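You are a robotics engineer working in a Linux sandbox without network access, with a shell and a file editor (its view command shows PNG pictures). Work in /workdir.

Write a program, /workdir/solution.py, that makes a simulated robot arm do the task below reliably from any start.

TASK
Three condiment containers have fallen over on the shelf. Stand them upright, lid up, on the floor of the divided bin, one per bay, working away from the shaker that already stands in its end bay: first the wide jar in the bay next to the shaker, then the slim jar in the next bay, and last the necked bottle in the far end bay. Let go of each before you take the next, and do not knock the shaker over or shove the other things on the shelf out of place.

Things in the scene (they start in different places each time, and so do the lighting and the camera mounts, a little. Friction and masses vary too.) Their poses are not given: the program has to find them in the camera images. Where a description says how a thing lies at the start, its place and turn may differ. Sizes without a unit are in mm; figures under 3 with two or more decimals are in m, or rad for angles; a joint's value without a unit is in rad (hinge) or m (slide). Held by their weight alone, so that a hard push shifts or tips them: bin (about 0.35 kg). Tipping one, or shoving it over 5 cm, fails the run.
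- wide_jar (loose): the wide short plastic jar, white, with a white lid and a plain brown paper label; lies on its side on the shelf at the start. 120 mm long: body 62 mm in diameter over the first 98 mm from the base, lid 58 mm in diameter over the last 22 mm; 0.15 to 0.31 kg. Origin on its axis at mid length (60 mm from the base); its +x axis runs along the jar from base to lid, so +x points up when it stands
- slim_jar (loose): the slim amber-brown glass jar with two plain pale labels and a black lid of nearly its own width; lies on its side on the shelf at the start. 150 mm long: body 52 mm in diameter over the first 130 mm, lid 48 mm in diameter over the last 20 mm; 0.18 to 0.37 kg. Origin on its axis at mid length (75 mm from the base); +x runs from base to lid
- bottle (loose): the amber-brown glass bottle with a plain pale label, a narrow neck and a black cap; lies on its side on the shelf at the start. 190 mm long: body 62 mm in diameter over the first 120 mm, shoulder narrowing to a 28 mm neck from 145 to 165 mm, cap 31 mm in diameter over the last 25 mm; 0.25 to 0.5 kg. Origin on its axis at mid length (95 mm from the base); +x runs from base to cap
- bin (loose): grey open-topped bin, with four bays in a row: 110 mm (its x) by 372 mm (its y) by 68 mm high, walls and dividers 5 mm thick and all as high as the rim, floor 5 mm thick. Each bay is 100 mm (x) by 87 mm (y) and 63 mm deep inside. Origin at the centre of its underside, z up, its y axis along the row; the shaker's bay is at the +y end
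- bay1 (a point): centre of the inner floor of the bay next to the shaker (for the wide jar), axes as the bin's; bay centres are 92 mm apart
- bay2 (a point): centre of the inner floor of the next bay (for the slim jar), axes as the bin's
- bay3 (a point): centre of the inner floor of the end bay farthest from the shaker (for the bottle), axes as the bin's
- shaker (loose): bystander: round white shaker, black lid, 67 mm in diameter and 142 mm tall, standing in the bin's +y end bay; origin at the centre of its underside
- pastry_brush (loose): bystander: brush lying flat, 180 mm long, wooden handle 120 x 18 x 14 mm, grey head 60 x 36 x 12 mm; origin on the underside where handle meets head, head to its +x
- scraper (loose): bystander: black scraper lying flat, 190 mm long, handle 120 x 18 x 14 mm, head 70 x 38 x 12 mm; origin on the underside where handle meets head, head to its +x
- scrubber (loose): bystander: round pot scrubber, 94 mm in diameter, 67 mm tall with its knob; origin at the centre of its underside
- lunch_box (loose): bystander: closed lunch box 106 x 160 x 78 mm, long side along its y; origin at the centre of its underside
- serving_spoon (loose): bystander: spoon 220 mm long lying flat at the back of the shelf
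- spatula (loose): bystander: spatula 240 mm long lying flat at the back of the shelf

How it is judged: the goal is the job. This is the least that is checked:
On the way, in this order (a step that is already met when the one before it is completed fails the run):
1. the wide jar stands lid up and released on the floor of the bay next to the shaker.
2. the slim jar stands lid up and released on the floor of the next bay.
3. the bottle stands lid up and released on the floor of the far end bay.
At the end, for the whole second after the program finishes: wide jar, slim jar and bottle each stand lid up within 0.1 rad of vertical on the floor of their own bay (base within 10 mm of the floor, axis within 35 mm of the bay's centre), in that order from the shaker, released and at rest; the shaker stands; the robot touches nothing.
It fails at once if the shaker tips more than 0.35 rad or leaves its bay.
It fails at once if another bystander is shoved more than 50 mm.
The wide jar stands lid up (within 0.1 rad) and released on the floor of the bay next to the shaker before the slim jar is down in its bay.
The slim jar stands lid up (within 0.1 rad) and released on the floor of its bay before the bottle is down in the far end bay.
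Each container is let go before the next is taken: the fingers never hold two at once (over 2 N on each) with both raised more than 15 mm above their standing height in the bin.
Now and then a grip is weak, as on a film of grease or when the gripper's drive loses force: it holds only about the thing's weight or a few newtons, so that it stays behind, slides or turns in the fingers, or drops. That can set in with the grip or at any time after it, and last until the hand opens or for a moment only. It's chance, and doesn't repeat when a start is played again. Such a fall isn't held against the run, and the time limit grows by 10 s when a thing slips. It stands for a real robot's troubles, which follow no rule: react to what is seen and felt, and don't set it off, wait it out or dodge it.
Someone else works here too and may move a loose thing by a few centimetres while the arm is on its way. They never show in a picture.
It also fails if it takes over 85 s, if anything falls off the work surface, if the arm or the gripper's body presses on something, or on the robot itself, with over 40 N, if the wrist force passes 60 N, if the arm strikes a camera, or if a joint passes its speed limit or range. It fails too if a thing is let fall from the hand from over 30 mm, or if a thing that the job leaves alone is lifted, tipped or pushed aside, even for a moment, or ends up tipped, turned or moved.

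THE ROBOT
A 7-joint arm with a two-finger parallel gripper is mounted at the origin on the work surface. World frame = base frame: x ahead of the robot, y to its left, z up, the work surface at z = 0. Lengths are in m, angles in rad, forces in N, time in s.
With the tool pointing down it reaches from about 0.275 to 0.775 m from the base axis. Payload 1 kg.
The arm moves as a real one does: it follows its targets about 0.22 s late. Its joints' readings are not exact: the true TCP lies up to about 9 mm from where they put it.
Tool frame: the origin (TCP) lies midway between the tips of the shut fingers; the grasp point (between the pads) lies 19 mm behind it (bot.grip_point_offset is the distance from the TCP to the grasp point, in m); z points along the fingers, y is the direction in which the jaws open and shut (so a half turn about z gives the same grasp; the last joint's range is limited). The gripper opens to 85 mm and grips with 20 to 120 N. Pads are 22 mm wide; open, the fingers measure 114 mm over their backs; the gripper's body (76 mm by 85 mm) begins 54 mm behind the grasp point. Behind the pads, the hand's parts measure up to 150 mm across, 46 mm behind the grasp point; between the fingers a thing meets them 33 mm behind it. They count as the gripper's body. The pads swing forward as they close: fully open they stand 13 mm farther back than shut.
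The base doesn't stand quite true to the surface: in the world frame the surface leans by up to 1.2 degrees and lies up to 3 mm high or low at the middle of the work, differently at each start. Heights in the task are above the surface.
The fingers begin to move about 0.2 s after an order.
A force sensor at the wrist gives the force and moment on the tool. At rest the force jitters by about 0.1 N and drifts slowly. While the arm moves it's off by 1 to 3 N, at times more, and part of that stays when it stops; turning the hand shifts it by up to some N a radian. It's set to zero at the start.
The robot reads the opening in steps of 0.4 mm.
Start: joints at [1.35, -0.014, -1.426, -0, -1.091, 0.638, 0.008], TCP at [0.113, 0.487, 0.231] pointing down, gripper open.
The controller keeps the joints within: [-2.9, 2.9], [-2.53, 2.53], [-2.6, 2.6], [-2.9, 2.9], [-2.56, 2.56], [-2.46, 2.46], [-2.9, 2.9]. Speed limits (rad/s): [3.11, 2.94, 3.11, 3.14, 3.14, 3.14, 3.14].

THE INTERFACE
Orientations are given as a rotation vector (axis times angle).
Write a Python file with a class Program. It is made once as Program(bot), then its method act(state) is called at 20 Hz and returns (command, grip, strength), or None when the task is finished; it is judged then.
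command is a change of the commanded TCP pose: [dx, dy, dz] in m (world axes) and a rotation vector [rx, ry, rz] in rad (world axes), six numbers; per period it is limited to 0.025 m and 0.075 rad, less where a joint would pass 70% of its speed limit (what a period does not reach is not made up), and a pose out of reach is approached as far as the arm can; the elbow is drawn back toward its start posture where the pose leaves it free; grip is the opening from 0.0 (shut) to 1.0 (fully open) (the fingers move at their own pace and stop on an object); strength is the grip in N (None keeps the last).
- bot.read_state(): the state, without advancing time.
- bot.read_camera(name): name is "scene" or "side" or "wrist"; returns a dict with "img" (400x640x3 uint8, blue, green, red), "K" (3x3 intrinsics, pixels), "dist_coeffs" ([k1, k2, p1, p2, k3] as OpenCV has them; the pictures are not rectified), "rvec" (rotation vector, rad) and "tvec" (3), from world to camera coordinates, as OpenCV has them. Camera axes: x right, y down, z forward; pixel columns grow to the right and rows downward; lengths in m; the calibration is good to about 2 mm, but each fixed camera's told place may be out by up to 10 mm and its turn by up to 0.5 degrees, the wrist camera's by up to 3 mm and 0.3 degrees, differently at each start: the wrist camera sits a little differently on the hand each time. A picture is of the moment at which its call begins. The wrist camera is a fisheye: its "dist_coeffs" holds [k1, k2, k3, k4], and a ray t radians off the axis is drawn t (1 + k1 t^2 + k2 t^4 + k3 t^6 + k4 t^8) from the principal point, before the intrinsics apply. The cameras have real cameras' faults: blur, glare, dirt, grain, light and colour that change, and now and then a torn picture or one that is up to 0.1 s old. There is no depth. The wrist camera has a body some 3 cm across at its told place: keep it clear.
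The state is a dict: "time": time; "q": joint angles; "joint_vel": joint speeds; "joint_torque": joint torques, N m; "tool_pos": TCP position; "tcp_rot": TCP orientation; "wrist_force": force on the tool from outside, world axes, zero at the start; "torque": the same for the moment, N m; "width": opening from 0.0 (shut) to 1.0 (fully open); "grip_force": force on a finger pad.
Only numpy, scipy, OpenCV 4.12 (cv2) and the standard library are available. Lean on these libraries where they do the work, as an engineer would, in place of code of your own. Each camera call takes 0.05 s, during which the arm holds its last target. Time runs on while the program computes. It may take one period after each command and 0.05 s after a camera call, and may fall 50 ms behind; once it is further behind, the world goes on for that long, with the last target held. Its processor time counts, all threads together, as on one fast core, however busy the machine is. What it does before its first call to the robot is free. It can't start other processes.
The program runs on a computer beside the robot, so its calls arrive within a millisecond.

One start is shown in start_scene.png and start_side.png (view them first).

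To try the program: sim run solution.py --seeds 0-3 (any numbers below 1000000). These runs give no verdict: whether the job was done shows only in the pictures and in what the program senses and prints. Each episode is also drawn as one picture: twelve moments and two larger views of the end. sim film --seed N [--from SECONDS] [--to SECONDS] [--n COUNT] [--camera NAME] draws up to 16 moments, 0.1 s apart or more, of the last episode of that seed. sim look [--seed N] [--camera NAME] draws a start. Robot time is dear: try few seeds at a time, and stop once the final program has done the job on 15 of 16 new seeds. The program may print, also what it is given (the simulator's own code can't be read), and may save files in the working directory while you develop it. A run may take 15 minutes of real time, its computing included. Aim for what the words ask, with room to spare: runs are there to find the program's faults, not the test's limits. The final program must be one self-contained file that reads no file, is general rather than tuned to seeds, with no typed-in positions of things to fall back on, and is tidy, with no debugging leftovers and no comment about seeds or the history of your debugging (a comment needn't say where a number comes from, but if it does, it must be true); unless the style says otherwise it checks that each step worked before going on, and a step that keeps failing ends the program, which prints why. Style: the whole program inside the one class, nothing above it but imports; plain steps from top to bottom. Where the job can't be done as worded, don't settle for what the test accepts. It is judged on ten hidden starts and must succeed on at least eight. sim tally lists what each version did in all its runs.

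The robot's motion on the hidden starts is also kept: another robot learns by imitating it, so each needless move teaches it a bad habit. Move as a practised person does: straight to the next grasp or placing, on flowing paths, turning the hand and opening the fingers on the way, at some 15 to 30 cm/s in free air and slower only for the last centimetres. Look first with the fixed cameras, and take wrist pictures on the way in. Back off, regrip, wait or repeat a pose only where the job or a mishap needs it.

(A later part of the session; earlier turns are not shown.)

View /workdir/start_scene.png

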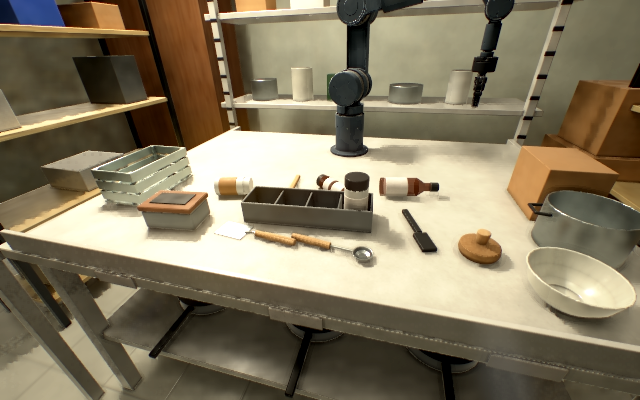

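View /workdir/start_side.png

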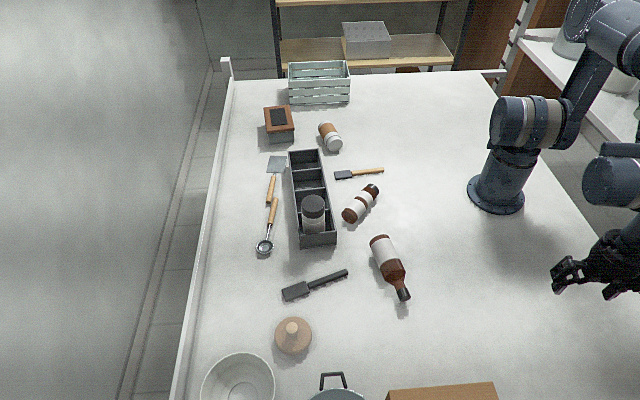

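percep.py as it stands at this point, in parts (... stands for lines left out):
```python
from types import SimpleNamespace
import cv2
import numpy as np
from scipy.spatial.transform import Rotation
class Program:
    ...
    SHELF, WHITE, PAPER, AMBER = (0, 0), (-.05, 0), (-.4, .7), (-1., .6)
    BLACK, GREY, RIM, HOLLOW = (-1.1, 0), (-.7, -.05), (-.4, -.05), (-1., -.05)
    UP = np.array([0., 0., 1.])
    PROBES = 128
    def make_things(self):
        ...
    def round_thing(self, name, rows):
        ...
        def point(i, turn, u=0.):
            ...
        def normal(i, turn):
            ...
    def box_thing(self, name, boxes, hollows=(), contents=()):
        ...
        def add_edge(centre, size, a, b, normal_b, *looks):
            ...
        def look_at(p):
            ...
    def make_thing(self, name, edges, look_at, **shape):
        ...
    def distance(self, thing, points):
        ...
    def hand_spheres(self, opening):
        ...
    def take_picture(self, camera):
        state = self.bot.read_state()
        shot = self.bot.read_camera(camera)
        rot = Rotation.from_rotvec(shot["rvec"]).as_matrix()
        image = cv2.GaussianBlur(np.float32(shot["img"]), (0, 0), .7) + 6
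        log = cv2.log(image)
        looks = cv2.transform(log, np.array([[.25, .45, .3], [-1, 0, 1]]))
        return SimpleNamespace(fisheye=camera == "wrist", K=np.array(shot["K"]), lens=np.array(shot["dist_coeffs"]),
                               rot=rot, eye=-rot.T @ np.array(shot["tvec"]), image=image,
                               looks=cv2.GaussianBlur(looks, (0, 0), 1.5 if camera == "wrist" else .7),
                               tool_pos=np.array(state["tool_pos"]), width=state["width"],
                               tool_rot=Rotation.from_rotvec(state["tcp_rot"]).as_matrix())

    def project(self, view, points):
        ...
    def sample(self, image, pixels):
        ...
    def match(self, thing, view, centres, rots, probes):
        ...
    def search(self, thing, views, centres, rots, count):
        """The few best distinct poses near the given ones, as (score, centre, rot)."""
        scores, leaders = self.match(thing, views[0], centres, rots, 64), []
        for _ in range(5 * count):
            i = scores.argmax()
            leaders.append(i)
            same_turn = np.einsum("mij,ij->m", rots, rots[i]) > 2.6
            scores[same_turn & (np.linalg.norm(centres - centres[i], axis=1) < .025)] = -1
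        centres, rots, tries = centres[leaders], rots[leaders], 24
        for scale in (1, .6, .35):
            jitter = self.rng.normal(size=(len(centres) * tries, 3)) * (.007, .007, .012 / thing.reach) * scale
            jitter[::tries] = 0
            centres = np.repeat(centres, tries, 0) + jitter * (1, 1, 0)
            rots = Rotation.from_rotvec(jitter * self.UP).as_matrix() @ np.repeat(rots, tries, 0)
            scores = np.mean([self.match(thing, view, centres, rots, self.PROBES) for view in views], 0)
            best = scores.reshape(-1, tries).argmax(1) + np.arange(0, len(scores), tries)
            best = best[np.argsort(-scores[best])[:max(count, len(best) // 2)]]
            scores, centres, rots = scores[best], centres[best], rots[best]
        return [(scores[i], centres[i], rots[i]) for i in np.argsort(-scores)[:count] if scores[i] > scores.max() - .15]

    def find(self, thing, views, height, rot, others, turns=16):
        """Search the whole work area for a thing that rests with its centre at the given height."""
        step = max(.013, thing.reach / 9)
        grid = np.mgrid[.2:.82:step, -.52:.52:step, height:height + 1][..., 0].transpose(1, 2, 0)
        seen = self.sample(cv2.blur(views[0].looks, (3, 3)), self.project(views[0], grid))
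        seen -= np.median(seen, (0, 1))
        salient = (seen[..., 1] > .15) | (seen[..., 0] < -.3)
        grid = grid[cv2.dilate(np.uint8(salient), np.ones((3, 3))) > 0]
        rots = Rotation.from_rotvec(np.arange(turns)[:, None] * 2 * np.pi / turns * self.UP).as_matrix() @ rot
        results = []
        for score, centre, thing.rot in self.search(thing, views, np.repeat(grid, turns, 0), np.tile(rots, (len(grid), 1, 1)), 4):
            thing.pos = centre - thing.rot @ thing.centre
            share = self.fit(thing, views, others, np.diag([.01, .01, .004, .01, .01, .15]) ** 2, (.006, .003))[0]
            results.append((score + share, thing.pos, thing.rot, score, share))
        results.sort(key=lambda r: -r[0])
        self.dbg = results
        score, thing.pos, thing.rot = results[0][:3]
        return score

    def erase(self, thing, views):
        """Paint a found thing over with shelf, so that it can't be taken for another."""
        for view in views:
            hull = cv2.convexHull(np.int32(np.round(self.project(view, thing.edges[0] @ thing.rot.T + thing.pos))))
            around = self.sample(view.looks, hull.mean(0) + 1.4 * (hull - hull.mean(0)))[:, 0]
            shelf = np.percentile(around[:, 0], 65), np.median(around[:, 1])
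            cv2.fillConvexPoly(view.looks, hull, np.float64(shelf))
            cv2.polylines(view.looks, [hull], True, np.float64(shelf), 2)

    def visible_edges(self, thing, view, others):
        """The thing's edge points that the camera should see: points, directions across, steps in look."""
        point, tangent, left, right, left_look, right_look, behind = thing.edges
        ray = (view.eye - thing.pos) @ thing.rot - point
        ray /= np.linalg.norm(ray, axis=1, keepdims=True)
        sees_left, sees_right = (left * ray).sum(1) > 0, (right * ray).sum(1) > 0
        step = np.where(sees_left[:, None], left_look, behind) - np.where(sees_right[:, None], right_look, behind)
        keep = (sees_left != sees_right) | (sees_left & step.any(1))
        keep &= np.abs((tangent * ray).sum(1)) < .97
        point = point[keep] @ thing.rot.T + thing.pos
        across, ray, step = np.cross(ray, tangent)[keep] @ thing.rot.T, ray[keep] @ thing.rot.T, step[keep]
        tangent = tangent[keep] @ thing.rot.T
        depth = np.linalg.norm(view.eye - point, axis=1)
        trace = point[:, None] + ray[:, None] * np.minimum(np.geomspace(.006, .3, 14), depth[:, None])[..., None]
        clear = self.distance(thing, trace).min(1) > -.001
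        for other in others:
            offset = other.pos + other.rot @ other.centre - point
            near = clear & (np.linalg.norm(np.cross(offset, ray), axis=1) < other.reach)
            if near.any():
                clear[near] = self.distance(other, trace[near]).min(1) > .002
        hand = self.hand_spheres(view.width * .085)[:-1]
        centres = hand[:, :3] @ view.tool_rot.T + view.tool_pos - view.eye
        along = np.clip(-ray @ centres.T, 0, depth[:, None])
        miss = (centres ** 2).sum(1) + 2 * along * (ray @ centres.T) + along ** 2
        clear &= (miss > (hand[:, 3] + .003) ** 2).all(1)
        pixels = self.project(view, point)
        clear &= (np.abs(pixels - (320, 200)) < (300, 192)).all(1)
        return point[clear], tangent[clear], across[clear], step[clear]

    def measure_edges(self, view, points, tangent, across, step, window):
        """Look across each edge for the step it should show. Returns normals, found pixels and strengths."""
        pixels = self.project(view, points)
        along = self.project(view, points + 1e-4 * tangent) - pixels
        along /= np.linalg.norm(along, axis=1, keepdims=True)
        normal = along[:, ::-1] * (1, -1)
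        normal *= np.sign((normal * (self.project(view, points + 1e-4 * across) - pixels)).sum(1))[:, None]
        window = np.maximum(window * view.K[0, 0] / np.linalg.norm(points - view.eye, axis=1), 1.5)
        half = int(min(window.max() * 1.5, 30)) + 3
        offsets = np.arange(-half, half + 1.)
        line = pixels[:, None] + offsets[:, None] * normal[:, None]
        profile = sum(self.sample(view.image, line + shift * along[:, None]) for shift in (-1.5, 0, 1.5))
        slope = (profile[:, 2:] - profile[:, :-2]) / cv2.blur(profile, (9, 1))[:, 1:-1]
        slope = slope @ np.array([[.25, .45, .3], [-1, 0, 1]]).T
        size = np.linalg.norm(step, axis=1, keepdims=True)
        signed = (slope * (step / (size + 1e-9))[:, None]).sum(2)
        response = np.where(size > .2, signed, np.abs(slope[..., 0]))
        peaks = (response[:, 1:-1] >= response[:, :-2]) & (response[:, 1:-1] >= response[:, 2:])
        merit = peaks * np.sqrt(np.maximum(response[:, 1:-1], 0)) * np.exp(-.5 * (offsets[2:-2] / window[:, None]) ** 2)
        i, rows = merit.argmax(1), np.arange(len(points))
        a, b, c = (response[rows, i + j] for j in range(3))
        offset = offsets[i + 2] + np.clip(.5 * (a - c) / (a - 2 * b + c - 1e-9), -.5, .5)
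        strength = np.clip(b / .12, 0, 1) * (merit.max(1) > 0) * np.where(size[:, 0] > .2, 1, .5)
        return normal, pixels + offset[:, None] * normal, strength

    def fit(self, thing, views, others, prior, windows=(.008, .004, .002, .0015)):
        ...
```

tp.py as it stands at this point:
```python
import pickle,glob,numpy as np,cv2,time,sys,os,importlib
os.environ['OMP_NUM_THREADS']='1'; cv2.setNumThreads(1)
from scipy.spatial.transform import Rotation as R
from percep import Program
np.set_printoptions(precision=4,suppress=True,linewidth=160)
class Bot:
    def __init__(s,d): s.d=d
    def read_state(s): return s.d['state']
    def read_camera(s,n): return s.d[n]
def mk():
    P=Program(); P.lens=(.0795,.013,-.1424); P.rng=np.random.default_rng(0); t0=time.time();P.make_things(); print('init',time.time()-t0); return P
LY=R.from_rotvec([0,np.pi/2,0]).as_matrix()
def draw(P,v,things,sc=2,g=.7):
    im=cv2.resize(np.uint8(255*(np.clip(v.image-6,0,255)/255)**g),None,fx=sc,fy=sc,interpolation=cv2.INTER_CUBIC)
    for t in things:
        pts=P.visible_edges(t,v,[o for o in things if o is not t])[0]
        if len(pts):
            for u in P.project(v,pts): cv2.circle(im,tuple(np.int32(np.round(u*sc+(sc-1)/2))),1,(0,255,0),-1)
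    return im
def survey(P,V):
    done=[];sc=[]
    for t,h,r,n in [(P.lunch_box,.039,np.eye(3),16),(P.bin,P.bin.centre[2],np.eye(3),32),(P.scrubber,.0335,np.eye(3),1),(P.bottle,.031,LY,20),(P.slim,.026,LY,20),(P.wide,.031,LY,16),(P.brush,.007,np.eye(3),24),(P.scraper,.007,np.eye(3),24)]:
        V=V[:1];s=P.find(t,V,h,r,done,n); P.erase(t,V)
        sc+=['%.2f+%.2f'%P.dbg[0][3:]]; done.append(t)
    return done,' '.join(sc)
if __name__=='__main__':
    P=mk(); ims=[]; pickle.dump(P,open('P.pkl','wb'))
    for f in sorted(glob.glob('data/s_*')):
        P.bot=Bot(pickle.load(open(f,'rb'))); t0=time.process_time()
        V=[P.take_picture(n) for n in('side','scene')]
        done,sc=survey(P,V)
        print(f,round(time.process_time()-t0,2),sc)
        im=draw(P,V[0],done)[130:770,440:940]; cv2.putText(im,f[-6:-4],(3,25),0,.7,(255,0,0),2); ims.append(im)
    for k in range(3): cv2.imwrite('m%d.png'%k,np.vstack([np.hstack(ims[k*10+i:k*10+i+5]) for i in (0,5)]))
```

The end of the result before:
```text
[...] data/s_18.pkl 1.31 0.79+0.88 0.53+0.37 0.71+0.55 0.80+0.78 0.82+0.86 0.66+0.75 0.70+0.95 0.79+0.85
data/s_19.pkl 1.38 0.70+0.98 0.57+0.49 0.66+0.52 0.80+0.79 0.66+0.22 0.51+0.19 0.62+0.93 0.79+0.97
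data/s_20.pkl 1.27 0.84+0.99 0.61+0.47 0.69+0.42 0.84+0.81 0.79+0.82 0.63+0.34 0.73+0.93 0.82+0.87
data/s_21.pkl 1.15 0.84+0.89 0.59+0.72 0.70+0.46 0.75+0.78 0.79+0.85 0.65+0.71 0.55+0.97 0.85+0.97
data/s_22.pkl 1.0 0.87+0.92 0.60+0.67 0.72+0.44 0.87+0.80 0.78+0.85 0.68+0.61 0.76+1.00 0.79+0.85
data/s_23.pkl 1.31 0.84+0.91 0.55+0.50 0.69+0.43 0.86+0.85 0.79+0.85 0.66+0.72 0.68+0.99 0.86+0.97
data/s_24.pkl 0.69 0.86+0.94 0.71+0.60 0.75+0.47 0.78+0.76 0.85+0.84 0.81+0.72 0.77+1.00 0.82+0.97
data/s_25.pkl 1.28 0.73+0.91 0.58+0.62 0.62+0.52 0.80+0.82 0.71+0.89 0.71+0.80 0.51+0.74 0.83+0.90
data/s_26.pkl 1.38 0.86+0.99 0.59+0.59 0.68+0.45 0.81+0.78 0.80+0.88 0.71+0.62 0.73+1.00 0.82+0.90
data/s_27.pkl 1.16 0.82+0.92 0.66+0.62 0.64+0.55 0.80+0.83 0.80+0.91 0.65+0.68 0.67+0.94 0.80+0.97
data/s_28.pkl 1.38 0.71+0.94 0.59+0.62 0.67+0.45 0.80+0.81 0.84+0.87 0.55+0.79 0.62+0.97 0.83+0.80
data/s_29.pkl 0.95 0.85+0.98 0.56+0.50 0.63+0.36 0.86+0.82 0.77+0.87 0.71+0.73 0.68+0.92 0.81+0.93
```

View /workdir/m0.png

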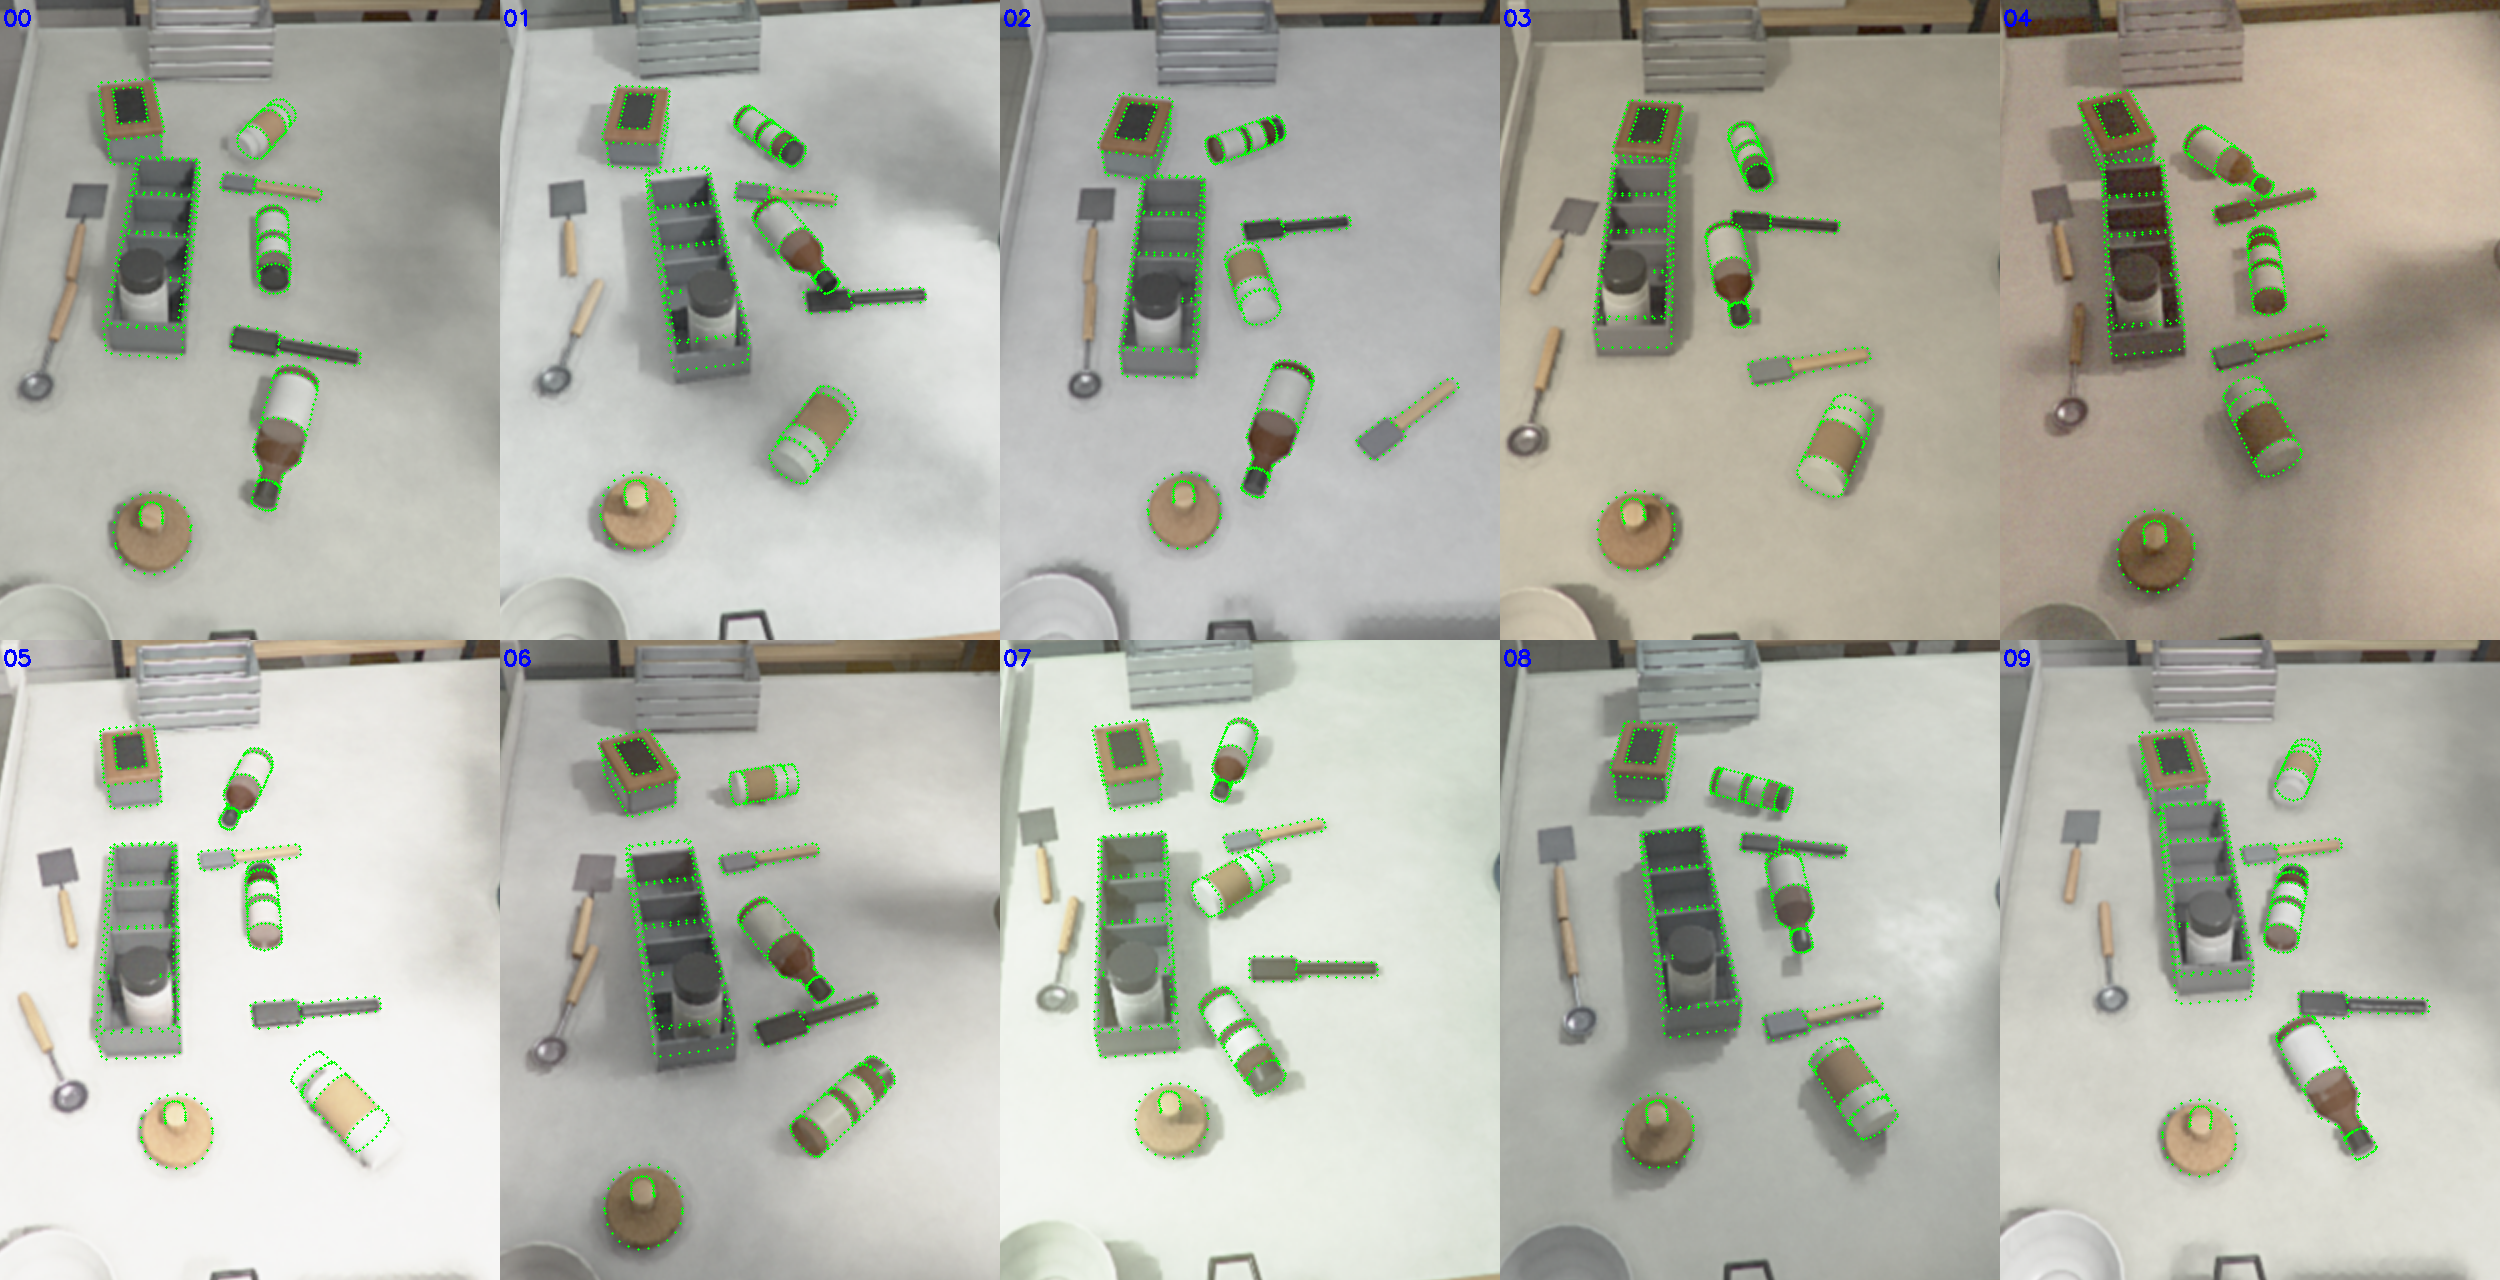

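```bash
cd /workdir; python3 - <<'E'
s=open('percep.py').read()
s=s.replace("""        salient = (seen[..., 1] > .15) | (seen[..., 0] < -.3)
        grid = grid[cv2.dilate(np.uint8(salient), np.ones((3, 3))) > 0]
""","""        salient = seen[..., 1] > .13 if thing.looks[..., 1].std() > .02 else seen[..., 0] < -.3
        grid = grid[cv2.dilate(np.uint8(salient), cv2.getStructuringElement(cv2.MORPH_ELLIPSE, (5, 5))) > 0]
""")
s=s.replace("(.006, .003))[0]","(thing.reach / 12, thing.reach / 20, .003))[0]")
s=s.replace("for _ in range(5 * count)","for _ in range(8 * count)")
s=s.replace("""    def erase(""",'''    def lid_evidence(self, view):
        """Positive if the wide jar's lid is at the end where it is thought to be.

        A cylinder's shading is the same all along its axis, so it goes on far past the label at the lid end only."""
        jar = self.wide
        eye = (view.eye - jar.pos) @ jar.rot
        turns = np.arctan2(eye[1], eye[0]) + np.linspace(-.8, .8, 9) * np.arccos(min(1, jar.radius / np.hypot(*eye[:2])))
        ring = .030 * np.c_[np.cos(turns), np.sin(turns), 0 * turns]
        beyond = np.array([[.037, .039, .041], [.048, .050, .051], [.060, .063, .066], [.068, .070, .072]])
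        heights = .044 + np.array([1, -1])[:, None, None] * beyond
        points = (ring[:, None, None, None] + heights[..., None] * self.UP) @ jar.rot.T + jar.pos
        if not self.in_sight(view, points.reshape(-1, 3), [t for t in self.things if t is not jar]).mean() > .9:
            return 0.
        seen = np.log(self.sample(view.image, self.project(view, points.reshape(9, -1, 3))).reshape(9, 2, 4, 3, 3).mean(3))
        at_lid, at_base = np.abs(seen[:, :, 1:] - seen[:, :, :1]).mean((0, 2, 3))
        return (at_base - at_lid) / (at_base + at_lid + .02)

    def turn_end_for_end(self):
        """Swap the wide jar's ends, leaving its label where it is."""
        self.wide.pos = self.wide.pos + .088 * self.wide.rot[:, 2]
        self.wide.rot = self.wide.rot * (-1, 1, -1)

    def erase(''')
a=s.index("        depth = np.linalg.norm(view.eye - point, axis=1)\n"); b=s.index("    def measure_edges")
s=s[:a]+'''        clear = self.in_sight(view, point, others, thing)
        return point[clear], tangent[clear], across[clear], step[clear]

    def in_sight(self, view, points, others, own=None):
        """Which points are inside the picture and hidden neither by a thing nor by the hand."""
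        depth = np.linalg.norm(view.eye - points, axis=1, keepdims=True)
        ray = (view.eye - points) / depth
        trace = points[:, None] + ray[:, None] * np.minimum(np.geomspace(.006, .3, 14), depth)[..., None]
        clear = (np.abs(self.project(view, points) - (320, 200)) < (300, 192)).all(1)
        if own is not None:
            clear &= self.distance(own, trace).min(1) > -.001
        for other in others:
            offset = other.pos + other.rot @ other.centre - points
            near = clear & ((offset ** 2).sum(1) - (offset * ray).sum(1) ** 2 < other.reach ** 2)
            if near.any():
                clear[near] = self.distance(other, trace[near]).min(1) > .002
        centres = view.hand[:, :3] - view.eye
        along = np.clip(-ray @ centres.T, 0, depth)
        miss = (centres ** 2).sum(1) + 2 * along * (ray @ centres.T) + along ** 2
        return clear & (miss > (view.hand[:, 3] + .003) ** 2).all(1)

'''+s[b:]
s=s.replace("""                               tool_pos=np.array(state["tool_pos"]), width=state["width"],
                               tool_rot=Rotation.from_rotvec(state["tcp_rot"]).as_matrix())""","""                               hand=hand)""")
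s=s.replace("""        log = cv2.log(image)
""","""        log = cv2.log(image)
        hand = self.hand_spheres(.085 * state["width"])[:-1]
        hand[:, :3] = Rotation.from_rotvec(state["tcp_rot"]).apply(hand[:, :3]) + state["tool_pos"]
""")
open('percep.py','w').write(s)
s=open('tp.py').read()
s=s.replace("        print(f,round(time.process_time()-t0,2),sc)","""        T=round(time.process_time()-t0,2); P.things=done
        b0=P.bin.pos.copy(),P.bin.rot.copy(); q=P.fit(P.bin,V[1:],[t for t in done if t is not P.bin],np.diag([.012,.012,.012,.005,.005,.02])**2,(.02,.012,.006,.003))
        sh=b0[0]-P.bin.pos; V[1].eye=V[1].eye+sh; P.bin.pos,P.bin.rot=b0
        ev=[P.lid_evidence(V[0])]; w0=P.wide.pos.copy(),P.wide.rot.copy()
        for v in (V[1],P.take_picture('wrist')):
            q2=P.fit(P.wide,[v],[t for t in done if t is not P.wide],np.diag([.01,.01,.005,.01,.01,.05])**2,(.012,.006,.003)); ev+=[P.lid_evidence(v),q2[0]]; P.wide.pos,P.wide.rot=w0
        if ev[0]+ev[1]<0: P.turn_end_for_end()
        print(f[-6:-4],T,sc,(sh*1000).round(),round(q[0],2),np.round(ev,2))""")
open('tp.py','w').write(s)
E
export OMP_NUM_THREADS=1 OPENBLAS_NUM_THREADS=1; python3 tp.py
```

View /workdir/m1.png

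View /workdir/m2.png

```text
init 10.290019273757935
00 1.13 0.81+0.85 0.65+0.48 0.64+0.60 0.77+0.81 0.75+0.87 0.75+0.68 0.76+1.00 0.83+0.86 [ 5. 11. -7.] 0.77 [-0.29 -0.48  0.43  0.    0.  ]
01 1.18 0.85+0.95 0.59+0.63 0.73+0.42 0.75+0.81 0.79+0.89 0.77+0.74 0.73+1.00 0.81+0.97 [-2.  2.  6.] 0.82 [0.72 0.82 0.66 0.57 0.5 ]
02 0.92 0.83+0.87 0.76+0.56 0.82+0.45 0.84+0.85 0.82+0.83 0.77+0.65 0.79+1.00 0.81+0.90 [16.  6.  6.] 0.73 [0.73 0.   0.61 0.26 0.37]
03 0.94 0.82+0.79 0.40+0.47 0.71+0.54 0.76+0.81 0.77+0.84 0.70+0.78 0.73+1.00 0.82+0.92 [-1. 11.  3.] 0.43 [0.28 0.69 0.7  0.62 0.57]
04 1.72 0.70+0.85 0.55+0.71 0.75+0.44 0.71+0.80 0.80+0.84 0.74+0.80 0.72+0.95 0.75+0.95 [ 6.  1. -9.] 0.85 [0.57 0.74 0.73 0.49 0.63]
05 0.94 0.85+0.84 0.70+0.43 0.76+0.45 0.81+0.71 0.71+0.73 0.75+0.55 0.70+1.00 0.79+0.90 [-2. 11. -2.] 0.71 [-0.63 -0.43  0.52 -0.39  0.42]
06 1.52 0.78+0.92 0.56+0.59 0.75+0.45 0.83+0.81 0.80+0.86 0.78+0.67 0.73+0.95 0.81+0.95 [1. 7. 0.] 0.88 [0.69 0.27 0.76 0.   0.  ]
07 1.29 0.84+0.91 0.60+0.60 0.69+0.60 0.77+0.71 0.77+0.90 0.71+0.45 0.71+1.00 0.80+0.86 [15. -5. -3.] 0.8 [0.47 0.   0.46 0.   0.54]
08 1.49 0.81+0.98 0.61+0.63 0.66+0.47 0.72+0.76 0.64+0.92 0.67+0.29 0.64+0.80 0.73+0.92 [-7. -7. 10.] 0.81 [-0.16 -0.81  0.23 -0.06  0.18]
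09 0.93 0.83+0.74 0.55+0.69 0.71+0.43 0.81+0.68 0.74+0.80 0.67+0.72 0.72+1.00 0.81+0.90 [ 3. 22.  1.] 0.69 [0.28 0.61 0.54 0.   0.  ]
10 0.93 0.85+0.99 0.62+0.58 0.62+0.61 0.81+0.81 0.80+0.82 0.70+0.76 0.65+1.00 0.82+0.92 [-2.  4.  0.] 0.76 [0.73 0.14 0.75 0.72 0.5 ]
11 1.37 0.83+0.99 0.52+0.48 0.68+0.47 0.84+0.83 0.68+0.76 0.59+0.34 0.70+0.90 0.78+0.90 [ 7. 13.  3.] 0.69 [0.6  0.55 0.29 0.   0.  ]
12 1.43 0.44+0.72 0.52+0.58 0.62+0.45 0.81+0.78 0.73+0.88 0.63+0.83 0.65+0.97 0.71+0.96 [ 2. 23.  2.] 0.68 [0.71 0.33 0.26 0.66 0.56]
13 1.26 0.84+0.98 0.71+0.66 0.78+0.60 0.81+0.83 0.80+0.95 0.77+0.52 0.78+1.00 0.71+0.85 [ 2. -7.  4.] 0.86 [-0.12 -0.56  0.53  0.    0.18]
14 1.11 0.77+0.95 0.62+0.59 0.70+0.42 0.84+0.81 0.71+0.86 0.68+0.67 0.58+0.93 0.78+0.95 [11. -5.  3.] 0.85 [-0.73 -0.59  0.58 -0.63  0.56]
15 1.38 0.78+0.84 0.54+0.52 0.69+0.45 0.78+0.75 0.79+0.82 0.77+0.79 0.71+1.00 0.86+0.95 [ 4.  6. 11.] 0.75 [0.81 0.45 0.6  0.15 0.66]
16 1.01 0.72+0.96 0.50+0.59 0.67+0.43 0.84+0.80 0.82+0.84 0.67+0.84 0.63+0.87 0.76+0.95 [ 2. -7. 11.] 0.79 [0.73 0.62 0.73 0.36 0.59]
17 0.97 0.79+0.92 0.63+0.62 0.75+0.51 0.82+0.81 0.88+0.85 0.76+0.67 0.78+0.99 0.81+0.95 [ -4. -10.   3.] 0.69 [0.46 0.   0.59 0.36 0.59]
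18 1.33 0.80+0.87 0.61+0.49 0.72+0.44 0.79+0.79 0.82+0.86 0.68+0.76 0.69+0.92 0.79+0.85 [5. 7. 8.] 0.74 [0.71 0.74 0.74 0.9  0.67]
19 1.52 0.68+0.98 0.56+0.49 0.66+0.45 0.80+0.80 0.70+0.86 0.68+0.29 0.62+0.93 0.77+1.00 [14.  5. -1.] 0.6 [ 0.11 -0.18  0.28  0.    0.  ]
20 1.31 0.84+0.98 0.60+0.69 0.68+0.42 0.84+0.80 0.79+0.83 0.63+0.34 0.73+0.93 0.83+0.90 [10. -5. -2.] 0.68 [-0.45 -0.75  0.4   0.    0.  ]
21 1.21 0.82+0.90 0.57+0.73 0.70+0.45 0.74+0.78 0.79+0.85 0.66+0.71 0.54+0.98 0.83+0.90 [-6.  6. -6.] 0.64 [ 0.31 -0.64  0.65  0.    0.  ]
22 1.07 0.86+0.93 0.61+0.65 0.71+0.44 0.86+0.81 0.79+0.85 0.68+0.61 0.77+1.00 0.79+0.85 [ 2. -6. -0.] 0.66 [-0.5  -0.74  0.55  0.    0.  ]
23 1.3 0.85+0.91 0.54+0.53 0.68+0.45 0.86+0.85 0.80+0.85 0.66+0.65 0.69+0.99 0.84+0.97 [ 5. -9. -2.] 0.78 [0.62 0.7  0.69 0.   0.  ]
24 0.94 0.86+0.94 0.74+0.63 0.77+0.46 0.78+0.76 0.83+0.84 0.81+0.71 0.77+1.00 0.81+0.97 [ 11. -14.   4.] 0.72 [0.42 0.   0.72 0.68 0.52]
25 1.31 0.75+0.90 0.58+0.63 0.61+0.44 0.80+0.82 0.69+0.88 0.71+0.80 0.55+0.67 0.84+0.90 [2. 5. 4.] 0.68 [0.82 0.67 0.6  0.07 0.58]
26 1.44 0.86+0.98 0.57+0.68 0.68+0.45 0.81+0.78 0.82+0.88 0.71+0.62 0.73+1.00 0.83+0.76 [ 6. -0. 11.] 0.79 [-0.61 -0.66  0.65  0.    0.  ]
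27 1.09 0.82+0.92 0.66+0.62 0.67+0.59 0.80+0.84 0.80+0.91 0.64+0.68 0.67+0.97 0.81+0.95 [-5. -5.  8.] 0.67 [-0.34  0.    0.69  0.    0.  ]
28 1.38 0.72+0.95 0.59+0.64 0.62+0.45 0.80+0.81 0.84+0.87 0.58+0.42 0.63+0.97 0.83+0.82 [ 5. -5.  4.] 0.71 [ 0.36  0.    0.48 -0.42  0.26]
29 1.09 0.86+0.96 0.56+0.66 0.64+0.38 0.85+0.82 0.77+0.89 0.70+0.75 0.67+0.91 0.81+0.78 [-7. 10.  3.] 0.66 [0.46 0.48 0.53 0.45 0.41]
```

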